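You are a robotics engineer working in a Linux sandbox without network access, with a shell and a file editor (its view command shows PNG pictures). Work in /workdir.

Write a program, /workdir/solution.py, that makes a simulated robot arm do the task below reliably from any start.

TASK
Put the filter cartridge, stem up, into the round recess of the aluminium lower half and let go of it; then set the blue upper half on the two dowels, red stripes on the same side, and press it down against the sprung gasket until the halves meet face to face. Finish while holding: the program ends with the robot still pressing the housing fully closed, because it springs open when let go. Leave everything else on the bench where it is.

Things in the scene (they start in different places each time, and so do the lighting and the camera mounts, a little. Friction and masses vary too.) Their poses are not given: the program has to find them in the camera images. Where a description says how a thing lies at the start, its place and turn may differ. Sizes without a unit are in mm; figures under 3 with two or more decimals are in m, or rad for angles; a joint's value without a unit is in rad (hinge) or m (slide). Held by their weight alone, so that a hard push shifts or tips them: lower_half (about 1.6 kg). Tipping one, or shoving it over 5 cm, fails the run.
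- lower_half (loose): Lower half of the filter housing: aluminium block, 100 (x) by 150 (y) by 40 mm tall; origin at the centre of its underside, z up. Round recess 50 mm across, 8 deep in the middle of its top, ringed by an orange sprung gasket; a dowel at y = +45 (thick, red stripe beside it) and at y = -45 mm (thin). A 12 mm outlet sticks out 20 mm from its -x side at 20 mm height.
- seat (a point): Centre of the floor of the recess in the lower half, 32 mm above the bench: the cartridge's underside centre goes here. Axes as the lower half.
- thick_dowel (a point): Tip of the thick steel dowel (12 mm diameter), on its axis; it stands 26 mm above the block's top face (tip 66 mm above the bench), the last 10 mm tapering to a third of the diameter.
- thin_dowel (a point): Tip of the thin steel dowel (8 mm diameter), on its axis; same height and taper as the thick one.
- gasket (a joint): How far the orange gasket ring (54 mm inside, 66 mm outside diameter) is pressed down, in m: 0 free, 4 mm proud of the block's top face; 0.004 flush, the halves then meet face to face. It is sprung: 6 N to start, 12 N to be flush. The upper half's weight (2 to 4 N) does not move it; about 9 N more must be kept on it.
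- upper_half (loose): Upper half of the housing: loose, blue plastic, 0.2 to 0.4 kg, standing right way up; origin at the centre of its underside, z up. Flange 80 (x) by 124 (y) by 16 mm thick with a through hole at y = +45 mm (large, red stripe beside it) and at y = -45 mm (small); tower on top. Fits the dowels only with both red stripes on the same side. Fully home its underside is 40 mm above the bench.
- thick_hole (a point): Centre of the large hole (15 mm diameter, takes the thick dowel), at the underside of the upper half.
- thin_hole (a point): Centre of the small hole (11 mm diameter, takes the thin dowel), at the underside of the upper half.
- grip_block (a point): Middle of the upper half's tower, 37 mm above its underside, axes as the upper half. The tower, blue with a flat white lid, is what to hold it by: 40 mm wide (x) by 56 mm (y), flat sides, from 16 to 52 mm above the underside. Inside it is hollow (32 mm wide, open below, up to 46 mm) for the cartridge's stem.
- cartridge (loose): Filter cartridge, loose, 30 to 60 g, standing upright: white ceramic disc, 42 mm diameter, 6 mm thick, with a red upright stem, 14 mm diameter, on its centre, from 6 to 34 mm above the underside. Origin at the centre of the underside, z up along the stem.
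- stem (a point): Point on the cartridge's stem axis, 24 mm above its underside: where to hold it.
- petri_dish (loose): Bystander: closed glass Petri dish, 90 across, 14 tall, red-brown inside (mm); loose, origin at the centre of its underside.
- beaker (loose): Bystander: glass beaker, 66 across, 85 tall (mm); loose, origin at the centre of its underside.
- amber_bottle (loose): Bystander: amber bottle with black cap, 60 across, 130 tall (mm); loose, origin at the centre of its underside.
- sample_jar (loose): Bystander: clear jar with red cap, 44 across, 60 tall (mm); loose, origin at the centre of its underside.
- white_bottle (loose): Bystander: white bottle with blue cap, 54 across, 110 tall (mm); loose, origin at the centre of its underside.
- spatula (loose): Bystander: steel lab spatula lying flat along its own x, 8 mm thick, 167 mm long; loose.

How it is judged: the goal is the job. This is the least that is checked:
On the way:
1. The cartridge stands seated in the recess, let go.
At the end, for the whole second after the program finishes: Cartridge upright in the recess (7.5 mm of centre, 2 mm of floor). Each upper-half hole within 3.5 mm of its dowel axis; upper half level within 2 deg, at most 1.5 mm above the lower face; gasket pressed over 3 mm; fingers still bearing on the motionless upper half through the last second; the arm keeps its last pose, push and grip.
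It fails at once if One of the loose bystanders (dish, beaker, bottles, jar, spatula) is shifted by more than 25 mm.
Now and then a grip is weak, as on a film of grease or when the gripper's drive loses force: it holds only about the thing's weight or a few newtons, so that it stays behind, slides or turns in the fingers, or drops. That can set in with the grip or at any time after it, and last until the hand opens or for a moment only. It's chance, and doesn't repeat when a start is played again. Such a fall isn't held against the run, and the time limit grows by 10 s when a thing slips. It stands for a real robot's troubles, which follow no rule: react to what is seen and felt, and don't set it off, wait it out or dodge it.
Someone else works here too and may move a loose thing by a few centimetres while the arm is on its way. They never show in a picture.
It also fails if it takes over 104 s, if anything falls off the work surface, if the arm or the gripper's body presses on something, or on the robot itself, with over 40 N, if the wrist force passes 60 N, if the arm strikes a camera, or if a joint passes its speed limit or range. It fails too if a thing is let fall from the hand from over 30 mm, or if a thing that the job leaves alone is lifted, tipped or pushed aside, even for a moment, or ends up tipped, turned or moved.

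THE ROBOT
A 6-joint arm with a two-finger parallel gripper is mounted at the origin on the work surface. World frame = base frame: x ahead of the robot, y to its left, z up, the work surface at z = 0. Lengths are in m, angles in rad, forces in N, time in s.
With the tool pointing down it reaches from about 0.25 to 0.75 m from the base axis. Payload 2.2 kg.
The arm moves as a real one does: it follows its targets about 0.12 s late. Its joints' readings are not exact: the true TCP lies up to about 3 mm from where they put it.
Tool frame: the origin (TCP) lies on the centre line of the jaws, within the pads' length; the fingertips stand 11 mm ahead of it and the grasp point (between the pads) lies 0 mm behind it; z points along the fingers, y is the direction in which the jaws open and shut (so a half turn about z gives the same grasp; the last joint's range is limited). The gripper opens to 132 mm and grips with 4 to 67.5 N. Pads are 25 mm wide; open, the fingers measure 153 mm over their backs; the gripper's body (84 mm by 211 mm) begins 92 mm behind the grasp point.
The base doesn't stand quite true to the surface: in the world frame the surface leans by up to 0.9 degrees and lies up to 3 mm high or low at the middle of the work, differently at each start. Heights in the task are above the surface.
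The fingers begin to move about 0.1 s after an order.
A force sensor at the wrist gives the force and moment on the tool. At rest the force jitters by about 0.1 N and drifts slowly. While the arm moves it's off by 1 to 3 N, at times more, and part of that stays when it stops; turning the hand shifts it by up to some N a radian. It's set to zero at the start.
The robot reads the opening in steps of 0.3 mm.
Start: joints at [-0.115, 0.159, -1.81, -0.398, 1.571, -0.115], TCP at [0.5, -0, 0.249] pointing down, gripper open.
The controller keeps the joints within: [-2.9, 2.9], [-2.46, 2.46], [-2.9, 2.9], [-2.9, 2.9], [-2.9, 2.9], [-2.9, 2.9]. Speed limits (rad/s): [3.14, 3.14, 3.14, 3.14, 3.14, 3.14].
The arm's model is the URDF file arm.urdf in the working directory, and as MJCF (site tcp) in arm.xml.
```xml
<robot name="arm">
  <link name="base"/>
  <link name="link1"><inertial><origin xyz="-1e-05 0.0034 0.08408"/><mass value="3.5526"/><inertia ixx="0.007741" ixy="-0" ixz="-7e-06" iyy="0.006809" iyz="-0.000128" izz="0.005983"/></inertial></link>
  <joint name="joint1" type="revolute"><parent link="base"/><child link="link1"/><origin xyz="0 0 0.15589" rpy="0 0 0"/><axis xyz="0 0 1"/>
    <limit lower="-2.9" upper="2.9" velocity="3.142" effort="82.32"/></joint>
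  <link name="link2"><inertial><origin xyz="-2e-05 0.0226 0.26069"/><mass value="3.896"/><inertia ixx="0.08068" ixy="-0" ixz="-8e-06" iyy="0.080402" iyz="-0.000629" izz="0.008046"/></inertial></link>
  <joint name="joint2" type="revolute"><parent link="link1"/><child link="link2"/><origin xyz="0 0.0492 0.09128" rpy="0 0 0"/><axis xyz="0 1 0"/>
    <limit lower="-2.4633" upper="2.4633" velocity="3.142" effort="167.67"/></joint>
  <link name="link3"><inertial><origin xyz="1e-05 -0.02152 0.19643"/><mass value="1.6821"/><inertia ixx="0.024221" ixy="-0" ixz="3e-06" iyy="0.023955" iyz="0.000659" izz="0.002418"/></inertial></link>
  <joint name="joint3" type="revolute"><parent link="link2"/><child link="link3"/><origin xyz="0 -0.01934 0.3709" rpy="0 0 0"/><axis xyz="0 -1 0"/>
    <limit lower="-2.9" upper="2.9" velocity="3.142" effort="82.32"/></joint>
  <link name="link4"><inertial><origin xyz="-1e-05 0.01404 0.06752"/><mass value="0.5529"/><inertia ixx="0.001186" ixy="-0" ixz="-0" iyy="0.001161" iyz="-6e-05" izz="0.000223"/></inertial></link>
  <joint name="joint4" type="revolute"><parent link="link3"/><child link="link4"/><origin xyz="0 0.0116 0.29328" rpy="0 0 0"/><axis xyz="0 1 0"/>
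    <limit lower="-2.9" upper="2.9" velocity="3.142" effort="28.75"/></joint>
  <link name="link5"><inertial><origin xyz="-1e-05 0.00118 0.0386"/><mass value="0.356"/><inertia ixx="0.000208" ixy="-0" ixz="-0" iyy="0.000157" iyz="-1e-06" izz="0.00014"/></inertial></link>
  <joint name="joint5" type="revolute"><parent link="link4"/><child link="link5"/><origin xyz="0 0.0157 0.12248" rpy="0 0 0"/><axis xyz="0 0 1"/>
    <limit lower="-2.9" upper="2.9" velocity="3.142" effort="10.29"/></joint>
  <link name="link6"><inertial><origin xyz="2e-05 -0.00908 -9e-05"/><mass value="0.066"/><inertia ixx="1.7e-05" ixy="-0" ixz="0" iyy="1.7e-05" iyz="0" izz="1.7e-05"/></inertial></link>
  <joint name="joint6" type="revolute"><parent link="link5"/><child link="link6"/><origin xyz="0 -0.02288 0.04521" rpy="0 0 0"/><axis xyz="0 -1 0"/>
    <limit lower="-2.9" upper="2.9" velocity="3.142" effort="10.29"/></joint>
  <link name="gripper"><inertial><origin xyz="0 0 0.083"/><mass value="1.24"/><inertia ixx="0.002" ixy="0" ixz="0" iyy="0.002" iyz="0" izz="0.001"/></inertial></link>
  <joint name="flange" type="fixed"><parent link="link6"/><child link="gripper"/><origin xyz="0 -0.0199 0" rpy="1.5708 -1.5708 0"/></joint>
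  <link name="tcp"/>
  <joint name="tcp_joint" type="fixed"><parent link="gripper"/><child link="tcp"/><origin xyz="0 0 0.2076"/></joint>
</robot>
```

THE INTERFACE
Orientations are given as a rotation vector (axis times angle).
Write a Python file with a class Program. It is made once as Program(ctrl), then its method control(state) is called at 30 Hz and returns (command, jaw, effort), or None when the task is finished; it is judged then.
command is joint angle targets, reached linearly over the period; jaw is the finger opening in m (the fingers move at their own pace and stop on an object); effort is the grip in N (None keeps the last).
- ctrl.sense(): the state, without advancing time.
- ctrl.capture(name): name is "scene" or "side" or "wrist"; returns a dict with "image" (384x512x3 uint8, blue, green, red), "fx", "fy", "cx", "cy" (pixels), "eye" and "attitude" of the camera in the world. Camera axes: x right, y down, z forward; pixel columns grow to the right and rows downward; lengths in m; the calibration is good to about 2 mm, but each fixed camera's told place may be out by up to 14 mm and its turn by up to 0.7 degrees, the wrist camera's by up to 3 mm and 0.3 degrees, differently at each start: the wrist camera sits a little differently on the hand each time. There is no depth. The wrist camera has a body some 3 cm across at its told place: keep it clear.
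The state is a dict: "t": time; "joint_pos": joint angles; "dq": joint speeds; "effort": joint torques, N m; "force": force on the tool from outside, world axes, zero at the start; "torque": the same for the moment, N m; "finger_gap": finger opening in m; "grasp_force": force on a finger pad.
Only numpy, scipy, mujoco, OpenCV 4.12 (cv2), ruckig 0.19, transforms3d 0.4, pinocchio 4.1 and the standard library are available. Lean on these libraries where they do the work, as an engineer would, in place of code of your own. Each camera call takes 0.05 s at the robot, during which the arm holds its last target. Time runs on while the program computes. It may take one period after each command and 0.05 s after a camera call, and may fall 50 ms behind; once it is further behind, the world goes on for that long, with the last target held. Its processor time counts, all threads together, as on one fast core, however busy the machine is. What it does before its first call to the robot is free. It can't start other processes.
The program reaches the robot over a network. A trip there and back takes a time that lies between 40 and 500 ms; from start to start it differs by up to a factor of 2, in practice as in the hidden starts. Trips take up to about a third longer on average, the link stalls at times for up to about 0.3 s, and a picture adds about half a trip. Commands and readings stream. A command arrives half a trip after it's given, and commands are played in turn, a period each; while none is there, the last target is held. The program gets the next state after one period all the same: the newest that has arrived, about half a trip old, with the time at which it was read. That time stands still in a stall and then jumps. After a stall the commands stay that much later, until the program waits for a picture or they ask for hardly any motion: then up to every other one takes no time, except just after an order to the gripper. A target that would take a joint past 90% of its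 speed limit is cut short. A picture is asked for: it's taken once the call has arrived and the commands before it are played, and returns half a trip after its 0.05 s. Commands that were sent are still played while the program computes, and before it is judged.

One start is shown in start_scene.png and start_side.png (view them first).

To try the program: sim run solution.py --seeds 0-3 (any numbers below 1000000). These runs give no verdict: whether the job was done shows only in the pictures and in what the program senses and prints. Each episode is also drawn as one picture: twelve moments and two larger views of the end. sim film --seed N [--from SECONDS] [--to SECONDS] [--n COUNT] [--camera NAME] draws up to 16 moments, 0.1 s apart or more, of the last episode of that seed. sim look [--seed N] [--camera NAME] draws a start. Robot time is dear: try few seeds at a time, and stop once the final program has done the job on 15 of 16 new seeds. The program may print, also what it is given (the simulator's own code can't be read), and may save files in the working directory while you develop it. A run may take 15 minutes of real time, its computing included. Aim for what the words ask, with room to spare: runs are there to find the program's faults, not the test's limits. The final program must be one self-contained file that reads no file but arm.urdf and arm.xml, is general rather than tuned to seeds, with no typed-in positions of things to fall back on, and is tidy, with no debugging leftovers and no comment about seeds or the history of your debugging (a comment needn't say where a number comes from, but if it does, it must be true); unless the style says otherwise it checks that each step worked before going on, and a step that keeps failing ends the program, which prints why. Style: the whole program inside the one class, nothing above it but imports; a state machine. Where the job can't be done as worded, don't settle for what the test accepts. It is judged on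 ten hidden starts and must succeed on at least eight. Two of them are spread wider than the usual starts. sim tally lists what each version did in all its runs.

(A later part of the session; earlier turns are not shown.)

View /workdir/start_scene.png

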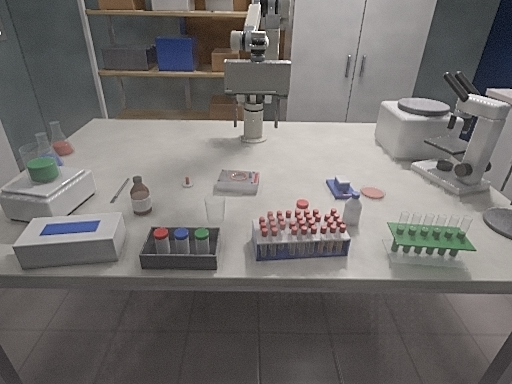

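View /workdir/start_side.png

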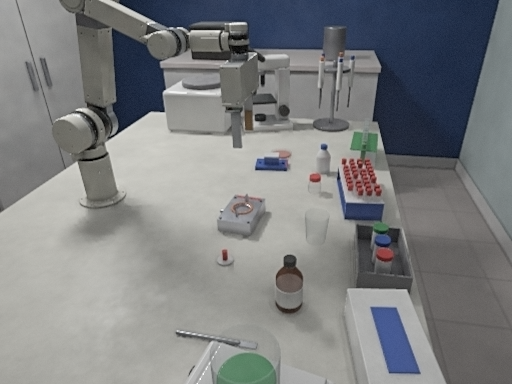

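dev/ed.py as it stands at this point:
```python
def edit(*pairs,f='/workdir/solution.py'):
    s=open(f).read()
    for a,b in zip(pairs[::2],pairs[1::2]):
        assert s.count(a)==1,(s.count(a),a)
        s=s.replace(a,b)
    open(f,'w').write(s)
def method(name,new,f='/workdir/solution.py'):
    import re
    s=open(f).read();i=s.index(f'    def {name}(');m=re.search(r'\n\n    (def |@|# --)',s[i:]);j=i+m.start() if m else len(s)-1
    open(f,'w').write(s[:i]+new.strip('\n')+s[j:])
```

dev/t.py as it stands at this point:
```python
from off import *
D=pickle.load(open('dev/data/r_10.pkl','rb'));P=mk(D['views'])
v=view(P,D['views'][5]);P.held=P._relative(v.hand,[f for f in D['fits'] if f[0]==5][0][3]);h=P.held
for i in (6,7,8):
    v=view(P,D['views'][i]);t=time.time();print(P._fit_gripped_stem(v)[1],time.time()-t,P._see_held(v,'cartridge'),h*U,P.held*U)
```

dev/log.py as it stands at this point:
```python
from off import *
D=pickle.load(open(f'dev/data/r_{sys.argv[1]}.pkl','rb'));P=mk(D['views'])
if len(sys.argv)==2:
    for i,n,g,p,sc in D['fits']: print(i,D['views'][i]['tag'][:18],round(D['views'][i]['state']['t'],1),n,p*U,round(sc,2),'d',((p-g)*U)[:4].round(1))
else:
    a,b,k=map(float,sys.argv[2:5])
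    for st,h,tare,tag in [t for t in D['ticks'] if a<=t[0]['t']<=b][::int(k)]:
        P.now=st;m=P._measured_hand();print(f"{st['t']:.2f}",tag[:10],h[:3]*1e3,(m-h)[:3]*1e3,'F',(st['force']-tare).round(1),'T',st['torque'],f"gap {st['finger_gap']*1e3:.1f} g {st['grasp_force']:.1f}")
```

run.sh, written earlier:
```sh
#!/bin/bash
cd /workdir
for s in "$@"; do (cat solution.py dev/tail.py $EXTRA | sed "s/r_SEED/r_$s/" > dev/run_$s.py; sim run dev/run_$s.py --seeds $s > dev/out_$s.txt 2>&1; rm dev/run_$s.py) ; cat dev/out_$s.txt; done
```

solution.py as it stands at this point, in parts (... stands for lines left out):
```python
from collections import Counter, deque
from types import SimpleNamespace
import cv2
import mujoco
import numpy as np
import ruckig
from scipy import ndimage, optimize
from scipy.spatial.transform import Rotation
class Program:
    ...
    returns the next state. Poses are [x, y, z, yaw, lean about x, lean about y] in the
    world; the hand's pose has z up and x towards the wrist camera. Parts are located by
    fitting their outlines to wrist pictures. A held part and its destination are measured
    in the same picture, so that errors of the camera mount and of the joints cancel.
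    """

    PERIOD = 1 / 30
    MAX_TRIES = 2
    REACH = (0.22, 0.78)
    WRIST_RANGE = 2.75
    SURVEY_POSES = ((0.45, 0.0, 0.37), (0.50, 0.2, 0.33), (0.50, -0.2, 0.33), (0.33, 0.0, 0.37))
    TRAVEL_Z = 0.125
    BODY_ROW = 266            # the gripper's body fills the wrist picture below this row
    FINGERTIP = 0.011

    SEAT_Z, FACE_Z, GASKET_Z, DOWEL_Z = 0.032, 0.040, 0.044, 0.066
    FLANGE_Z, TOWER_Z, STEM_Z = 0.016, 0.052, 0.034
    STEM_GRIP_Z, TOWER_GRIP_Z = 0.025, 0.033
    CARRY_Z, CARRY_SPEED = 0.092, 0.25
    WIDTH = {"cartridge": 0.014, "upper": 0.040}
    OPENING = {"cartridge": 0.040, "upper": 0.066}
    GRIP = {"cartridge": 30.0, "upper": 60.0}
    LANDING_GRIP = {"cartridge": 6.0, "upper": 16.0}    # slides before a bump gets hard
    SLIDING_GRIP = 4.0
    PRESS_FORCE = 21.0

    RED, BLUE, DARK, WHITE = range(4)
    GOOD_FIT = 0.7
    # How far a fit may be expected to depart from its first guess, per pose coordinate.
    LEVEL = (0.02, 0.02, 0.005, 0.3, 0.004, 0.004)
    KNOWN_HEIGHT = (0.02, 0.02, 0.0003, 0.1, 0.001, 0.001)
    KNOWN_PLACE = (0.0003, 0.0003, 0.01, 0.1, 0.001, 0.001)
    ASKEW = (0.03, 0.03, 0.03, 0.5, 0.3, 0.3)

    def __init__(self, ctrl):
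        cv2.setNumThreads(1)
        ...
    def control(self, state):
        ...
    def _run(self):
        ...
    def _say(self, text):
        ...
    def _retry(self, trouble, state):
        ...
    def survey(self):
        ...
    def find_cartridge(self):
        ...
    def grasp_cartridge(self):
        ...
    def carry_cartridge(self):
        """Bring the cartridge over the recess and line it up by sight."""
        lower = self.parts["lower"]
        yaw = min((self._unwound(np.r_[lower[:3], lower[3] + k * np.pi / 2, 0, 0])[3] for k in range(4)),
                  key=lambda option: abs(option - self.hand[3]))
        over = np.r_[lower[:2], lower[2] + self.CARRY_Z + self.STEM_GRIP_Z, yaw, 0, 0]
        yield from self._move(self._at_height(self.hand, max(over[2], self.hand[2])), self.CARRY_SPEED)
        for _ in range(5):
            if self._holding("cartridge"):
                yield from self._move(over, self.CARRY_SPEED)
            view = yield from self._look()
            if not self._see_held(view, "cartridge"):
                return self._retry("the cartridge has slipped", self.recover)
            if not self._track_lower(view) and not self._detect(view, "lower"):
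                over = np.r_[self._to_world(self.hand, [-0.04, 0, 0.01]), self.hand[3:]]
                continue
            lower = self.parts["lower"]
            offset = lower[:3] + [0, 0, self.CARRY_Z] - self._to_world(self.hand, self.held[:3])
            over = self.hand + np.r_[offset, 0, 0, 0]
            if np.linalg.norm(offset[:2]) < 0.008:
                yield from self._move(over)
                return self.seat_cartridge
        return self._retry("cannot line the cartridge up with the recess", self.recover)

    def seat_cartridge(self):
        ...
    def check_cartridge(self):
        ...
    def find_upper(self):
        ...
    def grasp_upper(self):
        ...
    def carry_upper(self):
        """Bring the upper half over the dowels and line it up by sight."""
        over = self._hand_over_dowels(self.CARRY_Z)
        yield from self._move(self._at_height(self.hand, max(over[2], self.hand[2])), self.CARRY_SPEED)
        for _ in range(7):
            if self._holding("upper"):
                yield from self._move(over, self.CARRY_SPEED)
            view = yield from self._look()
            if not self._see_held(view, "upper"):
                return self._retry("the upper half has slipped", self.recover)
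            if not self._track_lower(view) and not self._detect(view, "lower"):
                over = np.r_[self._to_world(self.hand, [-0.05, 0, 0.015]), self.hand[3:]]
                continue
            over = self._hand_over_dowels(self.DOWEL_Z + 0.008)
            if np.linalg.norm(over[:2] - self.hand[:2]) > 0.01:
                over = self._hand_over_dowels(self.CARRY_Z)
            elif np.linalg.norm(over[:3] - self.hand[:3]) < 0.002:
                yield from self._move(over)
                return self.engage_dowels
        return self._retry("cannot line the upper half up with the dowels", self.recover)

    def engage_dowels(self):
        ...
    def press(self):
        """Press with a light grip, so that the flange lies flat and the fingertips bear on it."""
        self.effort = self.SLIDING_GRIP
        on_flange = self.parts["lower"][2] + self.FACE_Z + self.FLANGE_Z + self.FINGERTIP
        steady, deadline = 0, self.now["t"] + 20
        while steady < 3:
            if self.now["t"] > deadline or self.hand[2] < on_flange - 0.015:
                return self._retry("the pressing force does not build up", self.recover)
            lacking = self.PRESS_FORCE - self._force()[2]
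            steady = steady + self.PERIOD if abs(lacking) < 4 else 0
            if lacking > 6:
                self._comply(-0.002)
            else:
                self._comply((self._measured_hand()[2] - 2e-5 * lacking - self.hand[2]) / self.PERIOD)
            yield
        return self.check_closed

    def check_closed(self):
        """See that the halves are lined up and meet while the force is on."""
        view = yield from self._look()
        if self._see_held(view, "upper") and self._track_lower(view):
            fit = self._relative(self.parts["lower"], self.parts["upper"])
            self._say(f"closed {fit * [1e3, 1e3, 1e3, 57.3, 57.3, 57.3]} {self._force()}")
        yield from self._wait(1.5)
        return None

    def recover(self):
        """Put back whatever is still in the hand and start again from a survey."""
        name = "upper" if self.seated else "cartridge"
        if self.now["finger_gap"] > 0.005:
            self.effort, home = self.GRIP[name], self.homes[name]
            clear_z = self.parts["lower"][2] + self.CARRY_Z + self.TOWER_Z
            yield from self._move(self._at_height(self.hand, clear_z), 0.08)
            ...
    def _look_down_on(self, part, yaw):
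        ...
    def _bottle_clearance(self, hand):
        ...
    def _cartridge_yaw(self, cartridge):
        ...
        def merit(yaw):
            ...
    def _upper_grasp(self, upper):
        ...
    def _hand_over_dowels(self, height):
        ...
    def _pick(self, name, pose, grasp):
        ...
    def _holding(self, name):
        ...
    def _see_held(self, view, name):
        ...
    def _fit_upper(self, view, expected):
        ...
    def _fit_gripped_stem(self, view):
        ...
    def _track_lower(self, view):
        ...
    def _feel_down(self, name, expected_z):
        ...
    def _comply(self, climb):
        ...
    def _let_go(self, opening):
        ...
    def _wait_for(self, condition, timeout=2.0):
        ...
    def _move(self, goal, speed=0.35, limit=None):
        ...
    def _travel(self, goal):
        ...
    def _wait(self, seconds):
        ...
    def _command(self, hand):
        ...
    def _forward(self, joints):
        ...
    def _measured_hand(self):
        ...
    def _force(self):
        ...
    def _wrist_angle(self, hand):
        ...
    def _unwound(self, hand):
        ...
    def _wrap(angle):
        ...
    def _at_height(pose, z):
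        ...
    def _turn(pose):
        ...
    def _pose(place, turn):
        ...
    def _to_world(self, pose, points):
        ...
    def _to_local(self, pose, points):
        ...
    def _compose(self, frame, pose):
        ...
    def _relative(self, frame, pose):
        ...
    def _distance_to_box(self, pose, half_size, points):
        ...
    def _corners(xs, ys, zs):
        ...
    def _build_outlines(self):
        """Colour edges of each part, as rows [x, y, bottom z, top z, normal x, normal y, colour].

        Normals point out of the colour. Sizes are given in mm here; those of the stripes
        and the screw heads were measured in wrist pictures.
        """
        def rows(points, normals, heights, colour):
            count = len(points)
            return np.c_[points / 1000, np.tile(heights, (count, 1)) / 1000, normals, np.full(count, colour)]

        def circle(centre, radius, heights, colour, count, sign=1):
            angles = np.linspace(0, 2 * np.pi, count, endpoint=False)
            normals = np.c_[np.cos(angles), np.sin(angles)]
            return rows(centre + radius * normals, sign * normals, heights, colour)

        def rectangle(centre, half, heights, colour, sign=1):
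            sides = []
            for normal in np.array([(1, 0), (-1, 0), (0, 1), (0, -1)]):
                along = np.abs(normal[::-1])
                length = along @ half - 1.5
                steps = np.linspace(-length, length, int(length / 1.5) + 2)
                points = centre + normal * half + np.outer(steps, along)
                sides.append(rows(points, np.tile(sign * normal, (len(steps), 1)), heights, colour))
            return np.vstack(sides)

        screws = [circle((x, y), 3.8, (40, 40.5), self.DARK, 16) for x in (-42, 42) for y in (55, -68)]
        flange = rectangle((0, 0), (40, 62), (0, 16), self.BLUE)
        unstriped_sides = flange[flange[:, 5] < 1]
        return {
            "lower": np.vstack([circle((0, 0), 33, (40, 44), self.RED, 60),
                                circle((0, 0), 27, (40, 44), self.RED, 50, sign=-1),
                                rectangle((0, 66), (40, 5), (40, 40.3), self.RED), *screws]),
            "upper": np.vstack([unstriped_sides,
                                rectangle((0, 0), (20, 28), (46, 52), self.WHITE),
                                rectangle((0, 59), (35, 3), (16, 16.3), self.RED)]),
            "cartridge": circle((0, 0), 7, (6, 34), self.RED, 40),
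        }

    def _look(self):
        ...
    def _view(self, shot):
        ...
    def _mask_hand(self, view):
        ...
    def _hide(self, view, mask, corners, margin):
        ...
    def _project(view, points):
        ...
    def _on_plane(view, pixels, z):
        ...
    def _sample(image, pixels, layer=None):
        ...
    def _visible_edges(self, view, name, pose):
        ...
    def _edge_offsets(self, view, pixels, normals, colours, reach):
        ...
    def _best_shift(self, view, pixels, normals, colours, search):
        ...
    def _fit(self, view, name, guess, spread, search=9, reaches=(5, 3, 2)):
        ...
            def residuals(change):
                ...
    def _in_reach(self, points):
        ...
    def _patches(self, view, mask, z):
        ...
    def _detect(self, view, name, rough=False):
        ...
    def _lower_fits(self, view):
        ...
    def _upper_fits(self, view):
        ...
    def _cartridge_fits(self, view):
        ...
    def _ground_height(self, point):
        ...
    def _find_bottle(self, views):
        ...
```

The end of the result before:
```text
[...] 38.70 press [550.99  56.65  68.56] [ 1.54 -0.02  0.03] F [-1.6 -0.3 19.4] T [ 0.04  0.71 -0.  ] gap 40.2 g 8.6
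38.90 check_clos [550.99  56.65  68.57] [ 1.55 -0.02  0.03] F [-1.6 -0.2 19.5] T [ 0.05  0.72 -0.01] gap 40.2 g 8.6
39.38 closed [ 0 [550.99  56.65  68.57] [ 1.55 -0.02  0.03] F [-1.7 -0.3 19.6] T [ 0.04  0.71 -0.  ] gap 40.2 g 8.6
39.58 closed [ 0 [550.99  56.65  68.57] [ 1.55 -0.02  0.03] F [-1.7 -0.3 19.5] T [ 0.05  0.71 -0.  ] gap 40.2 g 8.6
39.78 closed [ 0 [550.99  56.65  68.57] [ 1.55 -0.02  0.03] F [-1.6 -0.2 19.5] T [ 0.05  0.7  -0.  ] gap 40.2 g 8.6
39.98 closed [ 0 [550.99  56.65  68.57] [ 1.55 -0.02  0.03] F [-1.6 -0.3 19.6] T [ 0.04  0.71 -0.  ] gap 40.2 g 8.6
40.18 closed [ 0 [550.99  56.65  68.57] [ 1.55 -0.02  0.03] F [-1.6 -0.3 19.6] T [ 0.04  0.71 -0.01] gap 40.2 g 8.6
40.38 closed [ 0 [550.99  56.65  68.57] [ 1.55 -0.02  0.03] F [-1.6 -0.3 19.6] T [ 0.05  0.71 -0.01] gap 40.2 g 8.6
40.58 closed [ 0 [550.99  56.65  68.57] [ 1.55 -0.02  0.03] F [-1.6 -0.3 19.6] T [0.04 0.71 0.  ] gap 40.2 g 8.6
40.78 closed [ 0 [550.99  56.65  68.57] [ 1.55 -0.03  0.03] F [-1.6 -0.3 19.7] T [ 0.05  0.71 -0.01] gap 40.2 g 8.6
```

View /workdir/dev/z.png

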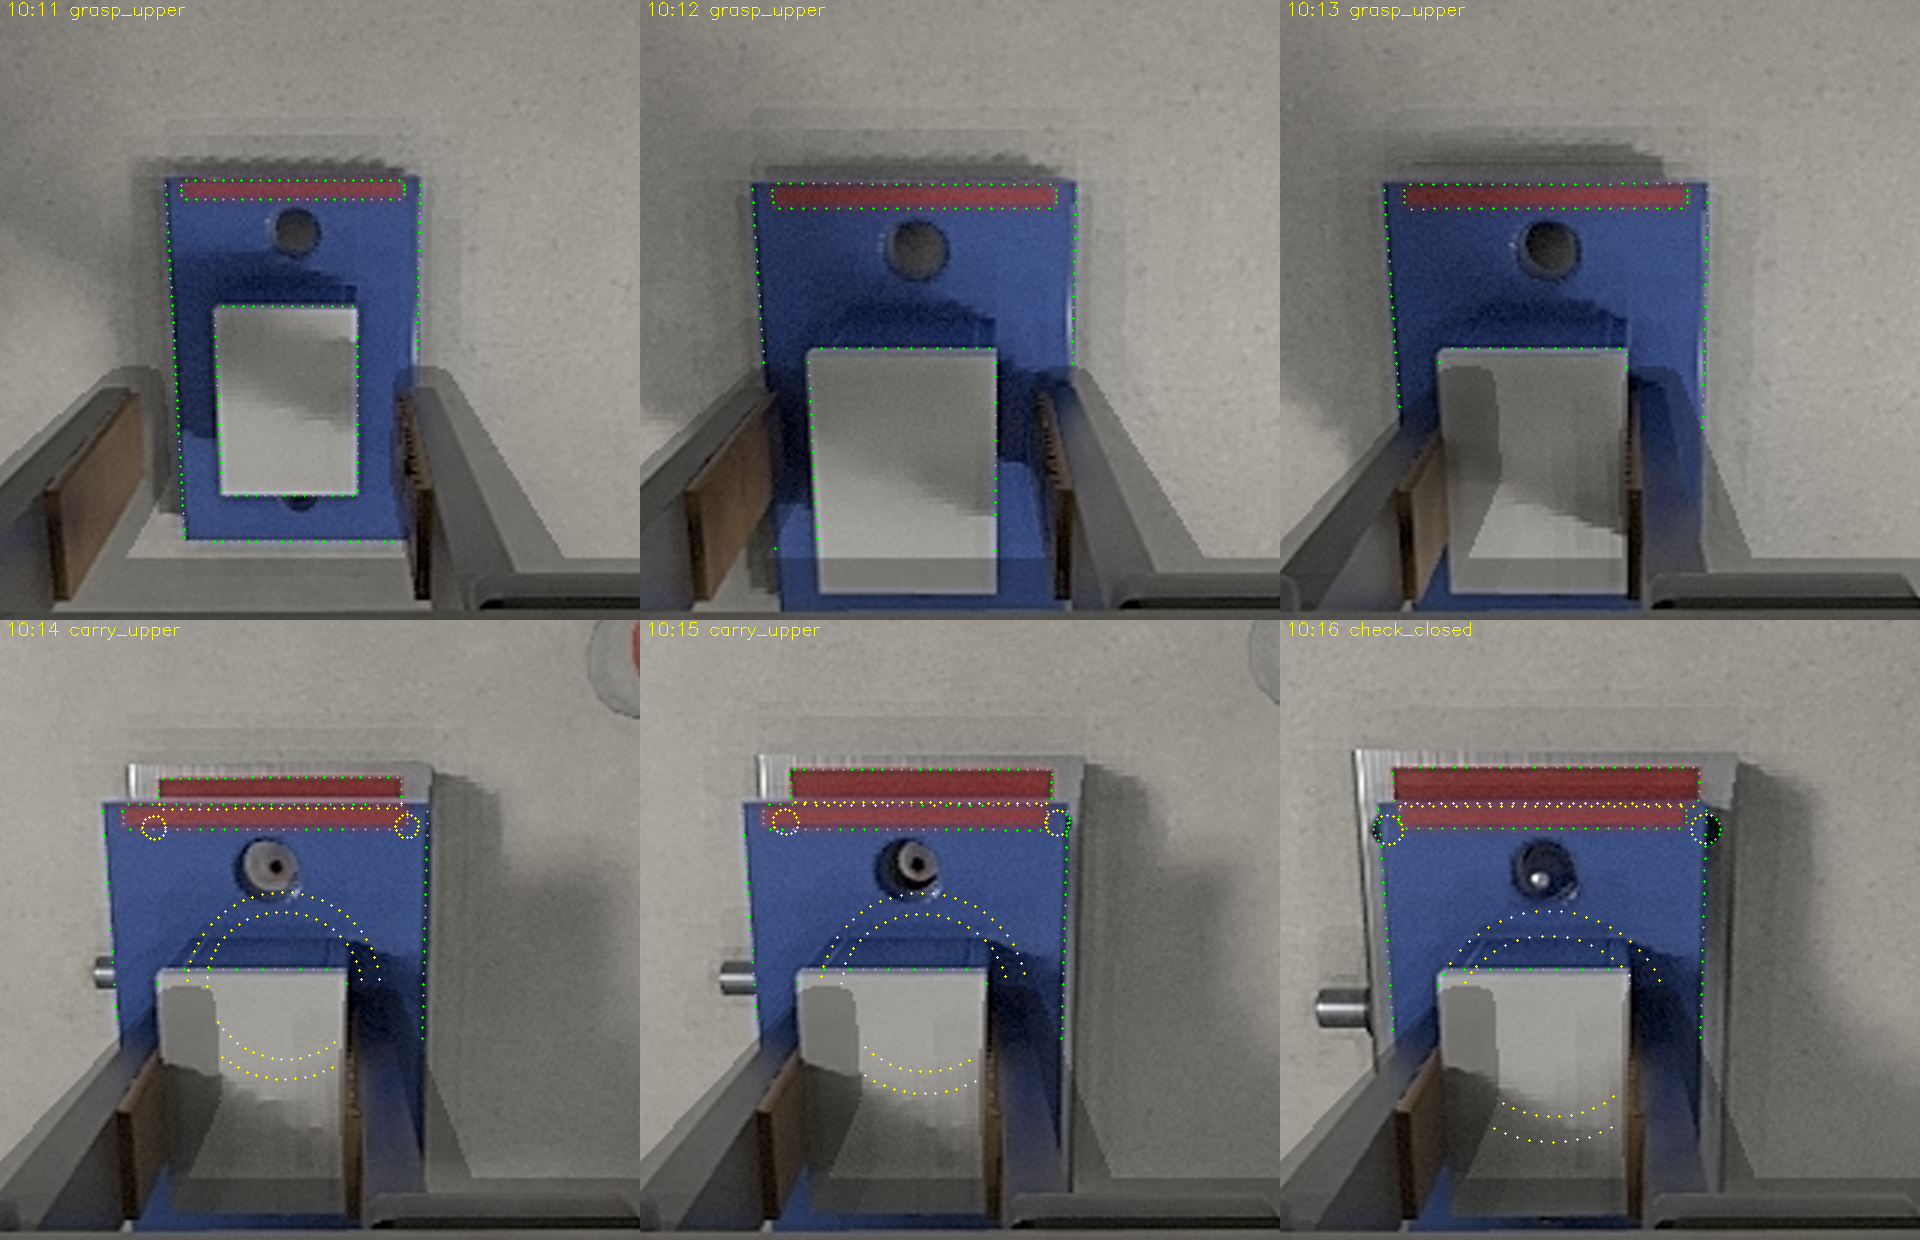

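```bash
cd /workdir; cat > dev/t.py <<'E'
from ed import *
edit('''        flange = rectangle((0, 0), (40, 62), (0, 16), self.BLUE)
        unstriped_sides = flange[flange[:, 5] < 1]
''','''        flange = np.vstack([rectangle((0, 0), (40, 62), (0, 16), self.BLUE),
                            rectangle((0, 59), (35, 3), (16, 16.3), self.RED)])
        flange = flange[flange[:, 5] < 1]    # the striped end merges with the lower half's stripe
''','''unstriped_sides,
                                rectangle((0, 0), (20, 28), (46, 52), self.WHITE),
                                rectangle((0, 59), (35, 3), (16, 16.3), self.RED)]),''','''flange, rectangle((0, 0), (20, 28), (46, 52), self.WHITE),
                                circle((0, 45), 7.5, (0, 16), self.BLUE, 16, sign=-1),
                                circle((0, -45), 5.5, (0, 16), self.BLUE, 12, sign=-1)]),''',
'0.3, 0.004, 0.004)','0.3, 0.001, 0.001)','0.025, 0.033','0.026, 0.036','PRESS_FORCE = 21.0','PRESS_FORCE = 24.0','MAX_TRIES = 2','MAX_TRIES = 4',
'steady < 3','steady < 0.8','abs(lacking) < 4','abs(lacking) < 5','lacking > 6','lacking > 5',
'''        yield from self._move(self._at_height(self.hand, max(over[2], self.hand[2])), self.CARRY_SPEED)
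        for _ in range(7):''','''        self.effort = self.GRIP["upper"]
        yield from self._move(self._at_height(self.hand, max(over[2], self.hand[2])), self.CARRY_SPEED)
        for _ in range(7):''')
method('check_closed','''
    def check_closed(self):
        """See and feel that the halves are lined up and meet while the force is on."""
        view = yield from self._look()
        if self._see_held(view, "upper") and self._track_lower(view):
            fit = self._relative(self.parts["lower"], self.parts["upper"])
            f, t = self._force(), self.now["torque"]
            cop = self._turn(self.hand).inv().apply([(-t[1] - 0.2346 * f[0]) / f[2], (t[0] - 0.2346 * f[1]) / f[2], 0])
            self._say(f"closed {fit * [1e3, 1e3, 1e3, 57.3, 57.3, 57.3]} {self._force()} cop {cop*1e3} tipz {1e3*(view.hand[2]-self.parts['lower'][2])-67:.1f}")
        return None
''')
E
python dev/t.py; sed -i 's/) ; cat dev\/out_$s.txt; done/) \& done; wait; for s in "$@"; do grep -v "printed:\\|^1 run" dev\/out_$s.txt; done/' dev/run.sh; time dev/run.sh 0 1 2 3
```

```text
seed 0: ran (42.75 s, 0.26 s of it while the program computed)
  peaks (forces smoothed over 0.04 s; joint_speed as a share of its limit): {'wrist_N': 25.22, 'joint_speed': 0.62}
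    [  0.0 s] #0 survey
    [  1.4 s] #3 find_cartridge
    [  4.1 s] #4 grasp_cartridge
    [  8.4 s] #7 carry_cartridge
    [ 11.5 s] #8 seat_cartridge
    [ 16.4 s] #9 check_cartridge
    [ 18.4 s] #10 cartridge seated, 2.3 mm off centre
    [ 18.4 s] #10 find_upper
    [ 20.8 s] #11 grasp_upper
    [ 25.9 s] #14 carry_upper
    [ 30.1 s] #16 engage_dowels
    [ 33.8 s] #16 press
    [ 40.7 s] #16 check_closed
    [ 41.3 s] #17 closed [ 1.98  0.08 41.07  0.06  0.11 -0.38] [-1.82  0.95 26.81] cop [-2.68 25.74  0.02] tipz 1.2
seed 0 drawn, picture: /workdir/pics/film_9_0.png
seed 1: ran (44.96 s, 0.26 s of it while the program computed)
  peaks (forces smoothed over 0.04 s; joint_speed as a share of its limit): {'wrist_N': 18.93, 'joint_speed': 0.5}
    [  0.0 s] #0 survey
    [  1.4 s] #3 find_cartridge
    [  4.3 s] #4 grasp_cartridge
    [  8.6 s] #7 carry_cartridge
    [ 12.2 s] #8 seat_cartridge
    [ 17.8 s] #9 check_cartridge
    [ 19.9 s] #10 cartridge seated, 1.5 mm off centre
    [ 19.9 s] #10 find_upper
    [ 22.7 s] #11 grasp_upper
    [ 27.7 s] #14 carry_upper
    [ 33.3 s] #16 engage_dowels
    [ 36.8 s] #16 press
    [ 42.9 s] #16 check_closed
    [ 43.5 s] #17 closed [ 0.75 -0.4  40.86 -0.04 -0.07 -0.26] [-1.64 -0.72 22.44] cop [ 2.27 25.68 -0.01] tipz 1.8
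seed 1 drawn, picture: /workdir/pics/film_10_1.png
seed 2: ran (44.03 s, 0.27 s of it while the program computed)
  peaks (forces smoothed over 0.04 s; joint_speed as a share of its limit): {'wrist_N': 20.55, 'joint_speed': 0.46}; upsets: ['cartridge was moved 19 mm at 3.3 s']
    [  0.0 s] #0 survey
    [  1.4 s] #3 find_cartridge
    [  5.1 s] #5 grasp_cartridge
    [  9.2 s] #8 carry_cartridge
    [ 12.2 s] #9 seat_cartridge
    [ 17.8 s] #10 check_cartridge
    [ 19.8 s] #11 cartridge seated, 2.4 mm off centre
    [ 19.8 s] #11 find_upper
    [ 22.1 s] #12 grasp_upper
    [ 26.9 s] #15 carry_upper
    [ 32.0 s] #17 engage_dowels
    [ 35.6 s] #17 press
    [ 42.0 s] #17 check_closed
    [ 42.6 s] #18 closed [ 1.61  0.34 40.12  0.01  0.16 -0.24] [-0.62 -0.4  23.65] cop [ 6.57 24.8  -0.  ] tipz 2.0
seed 2 drawn, picture: /workdir/pics/film_8_2.png
seed 3: ran (45.52 s, 0.26 s of it while the program computed)
  peaks (forces smoothed over 0.04 s; joint_speed as a share of its limit): {'wrist_N': 19.08, 'joint_speed': 0.49}; upsets: ['cartridge was moved 25 mm at 3.0 s']
    [  0.0 s] #0 survey
    [  1.4 s] #3 find_cartridge
    [  5.0 s] #5 grasp_cartridge
    [  9.1 s] #8 carry_cartridge
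    [ 12.4 s] #9 seat_cartridge
    [ 17.2 s] #10 check_cartridge
    [ 19.3 s] #11 cartridge seated, 2.3 mm off centre
    [ 19.3 s] #11 find_upper
    [ 22.2 s] #12 grasp_upper
    [ 27.1 s] #15 carry_upper
    [ 32.7 s] #17 engage_dowels
    [ 36.1 s] #17 press
    [ 43.6 s] #17 check_closed
    [ 44.1 s] #18 closed [ 1.78 -0.23 41.09  0.01 -0.01 -0.38] [-1.8   0.51 19.1 ] cop [-0.89 -9.67 -0.01] tipz 0.6
seed 3 drawn, picture: /workdir/pics/film_11_3.png

real	0m39.387s
user	0m0.128s
sys	0m0.030s
```

View /workdir/pics/film_11_3.png

```bash
cd /workdir; python dev/log.py 3 35 45 8; python dev/log.py 0 32 42 8;  python dev/log.py 0 | tail -16; python dev/log.py 3 | tail -8
```

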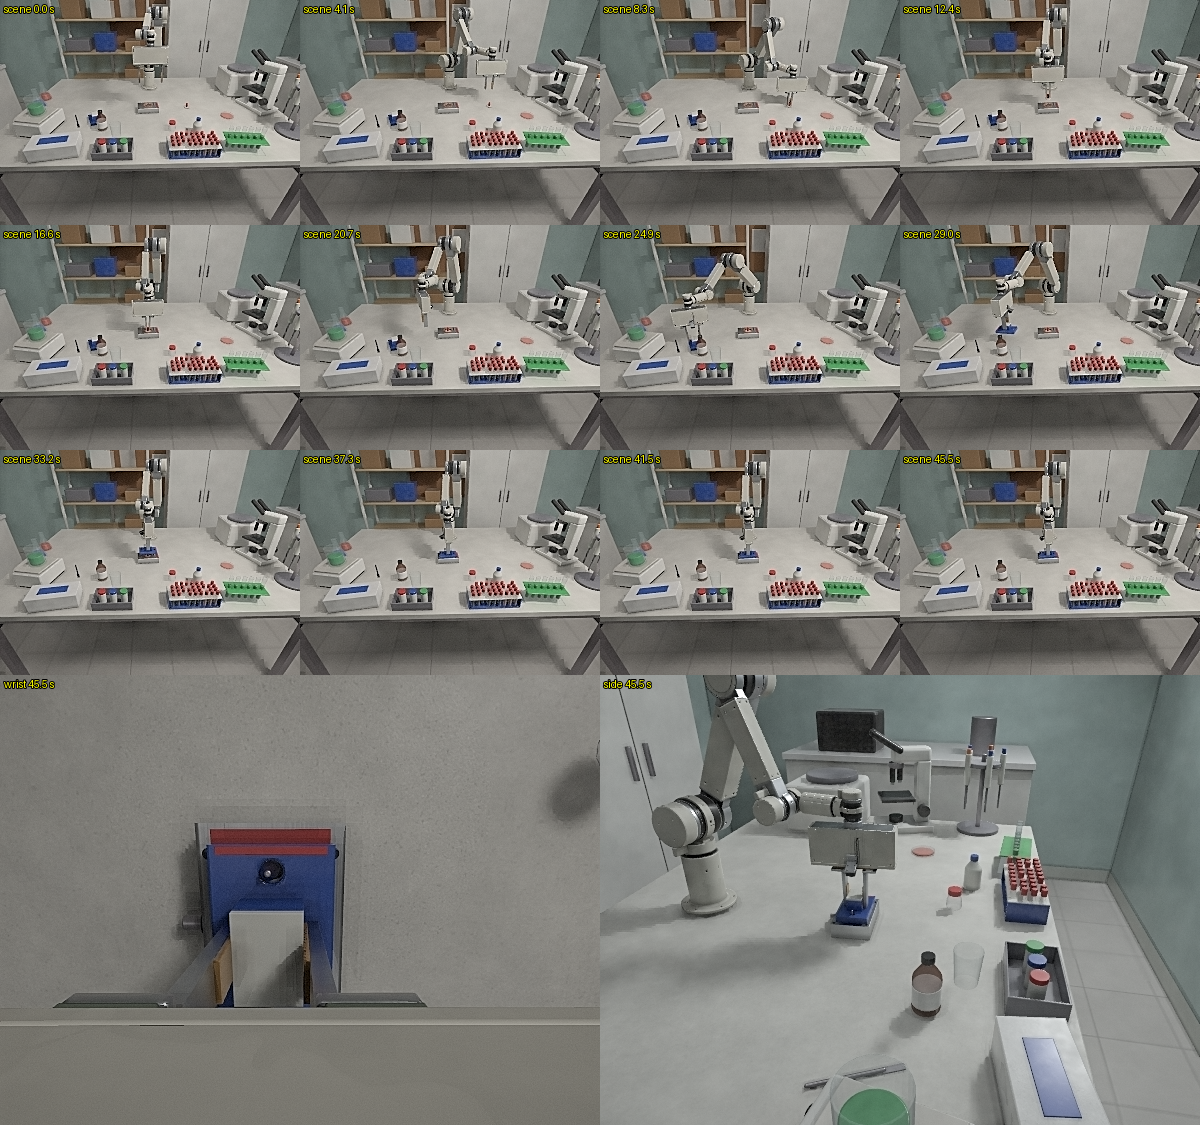

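```text
35.00 engage_dow [441.55 -16.83  80.18] [ 0.01 -0.02  3.16] F [ 0.5  0.3 -0.1] T [0.01 0.02 0.01] gap 40.0 g 16.0
35.27 engage_dow [441.55 -16.83  77.25] [ 0.01 -0.02  3.16] F [ 0.1  0.4 -0.2] T [0.01 0.02 0.01] gap 40.0 g 16.0
35.53 engage_dow [441.55 -16.83  75.92] [-0.02 -0.02  1.59] F [-0.   0.6  0.3] T [0.01 0.02 0.  ] gap 40.0 g 16.0
35.80 engage_dow [441.55 -16.83  74.58] [ 0.03 -0.03  1.46] F [0.7 0.  0.3] T [0.01 0.03 0.01] gap 40.0 g 16.0
36.07 engage_dow [441.55 -16.83  73.25] [ 0.74 -0.13  2.15] F [-1.1  0.3  6.3] T [0.19 0.34 0.04] gap 40.0 g 16.0
36.33 press [441.55 -16.83  72.72] [ 0.73 -0.19  1.28] F [-0.9 -0.5  7.9] T [-0.15  0.16 -0.01] gap 40.0 g 4.0
36.60 press [441.55 -16.83  72.18] [ 0.73 -0.18  1.15] F [-0.5 -0.4  8.8] T [-0.15  0.04 -0.01] gap 40.0 g 4.0
36.87 press [441.55 -16.83  71.65] [ 0.74 -0.19  1.19] F [-1.  -0.4  9.6] T [-0.13  0.16 -0.01] gap 40.0 g 4.0
37.13 press [441.55 -16.83  71.12] [ 0.75 -0.19  1.23] F [-0.8 -0.3 10.4] T [-0.12  0.26 -0.01] gap 40.0 g 4.0
37.39 press [441.55 -16.83  70.58] [ 0.76 -0.19  1.29] F [-1.2 -0.2 11.3] T [-0.1   0.38 -0.01] gap 40.0 g 4.0
37.67 press [441.55 -16.83  70.05] [ 0.76 -0.2   1.3 ] F [-1.5 -0.5 11.8] T [-0.14  0.49 -0.02] gap 40.0 g 4.0
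37.92 press [441.54 -16.83  69.52] [ 0.77 -0.18  1.32] F [-1.6  0.1 11.4] T [-0.06  0.46 -0.02] gap 40.0 g 4.0
38.19 press [441.51 -16.83  68.98] [ 0.8  -0.17  1.33] F [-1.8 -0.1 11.6] T [-0.02  0.46 -0.01] gap 40.0 g 4.0
38.47 press [441.49 -16.83  68.45] [ 0.82 -0.17  1.32] F [-1.7 -0.1 11.6] T [-0.02  0.44 -0.01] gap 40.0 g 4.0
38.73 press [441.48 -16.83  67.92] [ 0.83 -0.17  1.36] F [-1.4 -0.  11.6] T [ 0.    0.42 -0.02] gap 40.0 g 4.0
39.00 press [441.48 -16.83  67.38] [ 0.84 -0.17  1.35] F [-1.7  0.  11.7] T [ 0.    0.42 -0.02] gap 40.0 g 4.0
39.27 press [441.47 -16.83  66.85] [ 0.85 -0.17  1.35] F [-1.3  0.2 11.7] T [ 0.    0.41 -0.02] gap 40.0 g 4.0
39.53 press [441.47 -16.83  66.32] [ 0.86 -0.17  1.36] F [-1.6  0.4 11.8] T [ 0.    0.39 -0.01] gap 40.0 g 4.0
39.80 press [441.47 -16.83  65.78] [ 0.86 -0.17  1.37] F [-1.5  0.1 12. ] T [ 0.01  0.39 -0.02] gap 40.0 g 4.0
40.07 press [441.46 -16.83  65.25] [ 0.88 -0.17  1.37] F [-1.7  0.2 11.9] T [ 0.01  0.38 -0.01] gap 40.0 g 4.0
40.33 press [441.45 -16.83  64.72] [ 0.89 -0.17  1.38] F [-1.4  0.1 11.6] T [ 0.01  0.38 -0.01] gap 40.0 g 4.0
40.60 press [441.44 -16.83  64.18] [ 0.9  -0.17  1.39] F [-1.7 -0.  11.7] T [ 0.01  0.37 -0.02] gap 40.0 g 4.0
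40.86 press [441.43 -16.83  63.65] [ 0.92 -0.17  1.41] F [-1.7  0.4 12. ] T [ 0.01  0.37 -0.01] gap 40.0 g 4.0
41.13 press [441.42 -16.83  63.12] [ 0.94 -0.17  1.4 ] F [-1.6  0.2 11.9] T [ 0.01  0.36 -0.01] gap 40.0 g 4.0
41.40 press [441.42 -16.83  62.58] [ 0.94 -0.17  1.41] F [-1.4  0.1 11.6] T [ 0.01  0.33 -0.02] gap 40.0 g 4.0
41.66 press [441.42 -16.83  62.05] [ 0.95 -0.17  1.43] F [-1.4  0.3 11.6] T [ 0.01  0.34 -0.01] gap 40.0 g 4.0
41.92 press [441.42 -16.83  61.52] [ 0.95 -0.17  1.43] F [-1.3  0.2 11.8] T [ 0.01  0.34 -0.  ] gap 40.0 g 4.0
42.19 press [441.42 -16.83  60.98] [ 0.96 -0.17  1.44] F [-1.4 -0.1 11.6] T [ 0.    0.33 -0.01] gap 40.0 g 4.0
42.47 press [441.36 -16.83  60.45] [ 1.01 -0.17  1.6 ] F [-5.3  0.5 17.3] T [ 0.11  1.19 -0.01] gap 40.0 g 6.6
42.73 press [441.04 -16.83  61.91] [ 1.76 -0.23  0.1 ] F [-5.8  0.9 19.4] T [0.22 1.27 0.03] gap 40.0 g 7.4
43.00 press [440.7  -16.83  61.9 ] [ 2.23 -0.25  0.06] F [-5.3  1.  20.4] T [0.22 1.06 0.02] gap 40.0 g 8.6
43.26 press [440.4  -16.83  61.89] [ 2.53 -0.25  0.07] F [-5.2  1.1 20.5] T [0.21 1.06 0.03] gap 40.0 g 8.6
43.53 press [440.1  -16.83  61.89] [ 2.82 -0.25  0.08] F [-2.9  0.7 19.5] T [0.14 0.5  0.03] gap 40.0 g 8.3
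43.80 check_clos [440.1  -16.83  61.89] [ 2.82 -0.24  0.07] F [-1.8  0.5 19.1] T [0.11 0.23 0.03] gap 40.0 g 8.2
32.01 engage_dow [464.53 -41.52  92.32] [-0.01 -0.25  4.45] F [ 0.1  0.3 -0. ] T [-0.01  0.09  0.01] gap 40.0 g 16.0
32.27 engage_dow [464.53 -41.52  89.38] [-0.01 -0.25  4.44] F [ 0.1 -0.1 -0.5] T [-0.01  0.1   0.02] gap 40.0 g 16.0
32.54 engage_dow [464.53 -41.52  86.45] [-0.01 -0.25  4.44] F [ 0.  -0.  -0.1] T [-0.02  0.1   0.02] gap 40.0 g 16.0
32.81 engage_dow [464.53 -41.52  83.52] [-0.01 -0.25  4.45] F [-0.  -0.1  0.1] T [-0.02  0.11  0.02] gap 40.0 g 16.0
33.08 engage_dow [464.53 -41.52  82.18] [-0.01 -0.25  2.84] F [0.2 0.2 0.1] T [-0.02  0.09  0.02] gap 40.0 g 16.0
33.34 engage_dow [464.53 -41.52  80.85] [-0.04 -0.24  1.98] F [ 0.5  0.  -0.1] T [-0.01  0.09  0.02] gap 40.0 g 16.0
33.61 engage_dow [464.53 -41.52  79.52] [ 0.48 -0.34  2.55] F [-0.9  0.6  4.8] T [0.14 0.59 0.02] gap 40.0 g 16.0
33.88 press [464.53 -41.52  78.48] [ 0.59 -0.36  2.32] F [-0.9  0.4  7.3] T [0.19 0.56 0.02] gap 40.0 g 16.0
34.14 press [464.53 -41.52  77.95] [ 0.54 -0.5   1.38] F [ 0.3 -0.1  7.1] T [0.03 0.15 0.02] gap 40.0 g 4.0
34.41 press [464.53 -41.52  77.42] [ 0.53 -0.5   1.27] F [ 0.6 -0.   7.8] T [0.02 0.06 0.02] gap 40.0 g 4.0
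34.67 press [464.53 -41.52  76.88] [ 0.55 -0.42  1.33] F [-0.1 -1.1  8.9] T [-0.25  0.23  0.01] gap 40.0 g 4.0
34.94 press [464.53 -41.52  76.35] [ 0.56 -0.41  1.37] F [-0.4 -1.2  9.3] T [-0.25  0.34  0.  ] gap 40.0 g 4.0
35.21 press [464.53 -41.52  75.82] [ 0.6  -0.41  1.44] F [-1.  -0.9  9.9] T [-0.21  0.44  0.  ] gap 40.0 g 4.0
35.48 press [464.53 -41.52  75.28] [ 0.64 -0.39  1.48] F [-1.2 -0.4 10.1] T [-0.06  0.41  0.02] gap 40.0 g 4.0
35.74 press [464.53 -41.52  74.75] [ 0.64 -0.39  1.52] F [-1.5 -0.4 10.7] T [-0.03  0.52  0.01] gap 40.0 g 4.0
36.01 press [464.53 -41.52  74.22] [ 0.65 -0.36  1.5 ] F [-1.2  0.2 10.9] T [0.09 0.44 0.01] gap 40.0 g 4.0
36.27 press [464.53 -41.52  73.68] [ 0.65 -0.35  1.49] F [-0.7  0.3 10.4] T [0.11 0.35 0.01] gap 40.0 g 4.0
36.54 press [464.53 -41.52  73.15] [ 0.65 -0.35  1.51] F [-1.2  0.5 10.9] T [0.14 0.49 0.01] gap 40.0 g 4.0
36.81 press [464.53 -41.52  72.62] [ 0.65 -0.35  1.49] F [-1.1  0.4 10.5] T [0.12 0.42 0.01] gap 40.0 g 4.0
37.08 press [464.53 -41.52  72.08] [ 0.64 -0.35  1.49] F [-0.7  0.3 10. ] T [0.1  0.33 0.01] gap 40.0 g 4.0
37.34 press [464.53 -41.52  71.55] [ 0.65 -0.35  1.5 ] F [-1.   0.4 11. ] T [0.13 0.46 0.02] gap 40.0 g 4.0
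37.61 press [464.53 -41.52  71.02] [ 0.64 -0.35  1.47] F [-0.8  0.1 10.3] T [0.11 0.38 0.01] gap 40.0 g 4.0
37.88 press [464.53 -41.52  70.48] [ 0.64 -0.35  1.5 ] F [-0.8  0.2 10.4] T [0.12 0.38 0.02] gap 40.0 g 4.0
38.14 press [464.53 -41.52  69.95] [ 0.64 -0.35  1.49] F [-1.2  0.3 10.7] T [0.12 0.43 0.01] gap 40.0 g 4.0
38.41 press [464.53 -41.52  69.42] [ 0.63 -0.35  1.47] F [-0.4 -0.  10.3] T [0.11 0.35 0.01] gap 40.0 g 4.0
38.67 press [464.53 -41.52  68.88] [ 0.64 -0.34  1.49] F [-1.   0.6 10.7] T [0.14 0.47 0.01] gap 40.0 g 4.0
38.94 press [464.53 -41.52  68.35] [ 0.63 -0.35  1.47] F [-0.4  0.5 10.1] T [0.13 0.39 0.02] gap 40.0 g 4.0
39.21 press [464.53 -41.52  67.82] [ 0.6  -0.33  1.47] F [-1.2  0.8 10.4] T [0.15 0.44 0.02] gap 40.0 g 5.0
39.48 press [464.53 -41.52  67.28] [ 0.62 -0.33  1.5 ] F [-1.7  1.1 12.2] T [0.26 0.64 0.02] gap 40.0 g 5.3
39.74 press [464.39 -41.52  66.75] [ 1.03 -0.4   2.  ] F [-4.2  1.1 18.2] T [0.4  1.51 0.04] gap 40.2 g 8.9
40.01 press [464.13 -41.52  68.71] [ 1.73 -0.49  0.04] F [-6.8  1.5 22.9] T [0.55 2.2  0.03] gap 40.2 g 10.8
40.27 press [463.66 -41.49  68.81] [ 2.27 -0.52 -0.05] F [-7.5  1.8 26.4] T [0.62 2.45 0.03] gap 40.2 g 12.0
40.54 press [463.17 -41.47  68.81] [ 2.76 -0.54 -0.05] F [-7.7  1.8 26.4] T [0.62 2.45 0.02] gap 40.2 g 12.0
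40.81 check_clos [462.94 -41.46  68.8 ] [ 2.97 -0.54 -0.05] F [-4.5  1.4 26.5] T [0.52 1.75 0.01] gap 40.2 g 12.7
8 seat_cartridge 12.7 lower [463.09 -39.72   1.83 -21.95   0.01  -0.  ] 1.0 d [ 0.2 -0.2  0.2  0. ]
9 check_cartridge 18.4 lower [463.32 -39.64   1.36 -22.03   0.     0.  ] 1.0 d [-0.7  0.4 -0.5 -1. ]
9 check_cartridge 18.4 lower [463.32 -39.63   1.28 -22.05   0.     0.  ] 1.0 d [-0.7  0.4 -0.6  7. ]
9 check_cartridge 18.4 lower [463.26 -39.68  -2.25 -14.95   0.    -0.  ] 0.56 d [-0.7  0.3 -4.1 -2. ]
9 check_cartridge 18.4 cartridge [465.57 -40.03  33.33   0.    -0.     0.  ] 1.0 d [-0.2  0.2 -0.   0. ]
10 find_upper 20.8 upper [ 428.23 -358.63   -0.12  146.05    0.01    0.02] 0.66 d [ 0.2  0.7 -0.1  0. ]
10 find_upper 20.8 upper [ 428.2  -358.56   -0.65  326.11    0.02    0.02] 0.99 d [ 0.2  0.8 -0.6  0.1]
11 grasp_upper 22.7 upper [ 428.63 -359.22   -0.49  326.22    0.04    0.04] 0.99 d [ 0.4 -0.7  0.2  0.1]
12 grasp_upper 24.3 upper [ 429.22 -359.49   -0.35  326.51    0.05    0.05] 0.98 d [ 0.6 -0.3  0.1  0.3]
13 grasp_upper 25.9 upper [ 427.89 -358.3    11.22  -33.91    0.13    0.12] 0.97 d [-0.6  0.5  0.2 -0.4]
14 carry_upper 29.0 upper [463.66 -40.14  94.89 -21.95   0.01  -0.05] 0.97 d [0.1 0.  0.2 0.1]
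14 carry_upper 29.0 lower [463.79 -42.01   1.36 -21.87   0.     0.  ] 1.0 d [ 0.5 -2.4 -0.   0.2]
15 carry_upper 30.1 upper [464.1  -40.24  75.48 -21.84   0.1   -0.03] 0.95 d [-0.2 -0.  -0.6 -0.1]
15 carry_upper 30.1 lower [463.84 -41.82   1.36 -21.97   0.     0.  ] 1.0 d [ 0.   0.2  0.  -0.1]
16 check_closed 41.3 upper [465.88 -42.39  42.47 -21.91  -0.04  -0.39] 1.0 d [ 0.  -0.   9.3  0.1]
16 check_closed 41.3 lower [464.02 -41.71   1.4  -21.97   0.     0.  ] 1.0 d [0.2 0.1 0.  0. ]
13 grasp_upper 25.6 upper [ 568.27 -374.87   -3.87  112.81    0.01   -0.03] 1.0 d [-0.1  0.  -0.   0.1]
14 grasp_upper 27.1 upper [ 568.19 -373.87    6.28  112.86    0.11    0.07] 0.96 d [ 0.2 -0.6 -0.7 -0. ]
15 carry_upper 31.6 upper [442.46 -16.87  88.56   3.66   0.02  -0.02] 0.94 d [-0.1  0.1  0.2 -0.1]
15 carry_upper 31.6 lower [440.79 -17.48  -4.91   3.76   0.    -0.  ] 1.0 d [-1.  -0.9 -0.  -0.1]
16 carry_upper 32.6 upper [441.35 -16.01  70.34   4.02   0.08  -0.02] 0.93 d [0.2 0.1 0.4 0.1]
16 carry_upper 32.6 lower [440.98 -17.35  -4.91   3.93   0.    -0.  ] 1.0 d [ 0.2  0.1 -0.   0.2]
17 check_closed 44.1 upper [442.9  -17.35  36.21   3.8    0.02  -0.38] 0.99 d [-0.1  0.1  9.9 -0.1]
17 check_closed 44.1 lower [441.11 -17.24  -4.88   3.79   0.    -0.  ] 1.0 d [ 0.1  0.1  0.  -0.1]
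```

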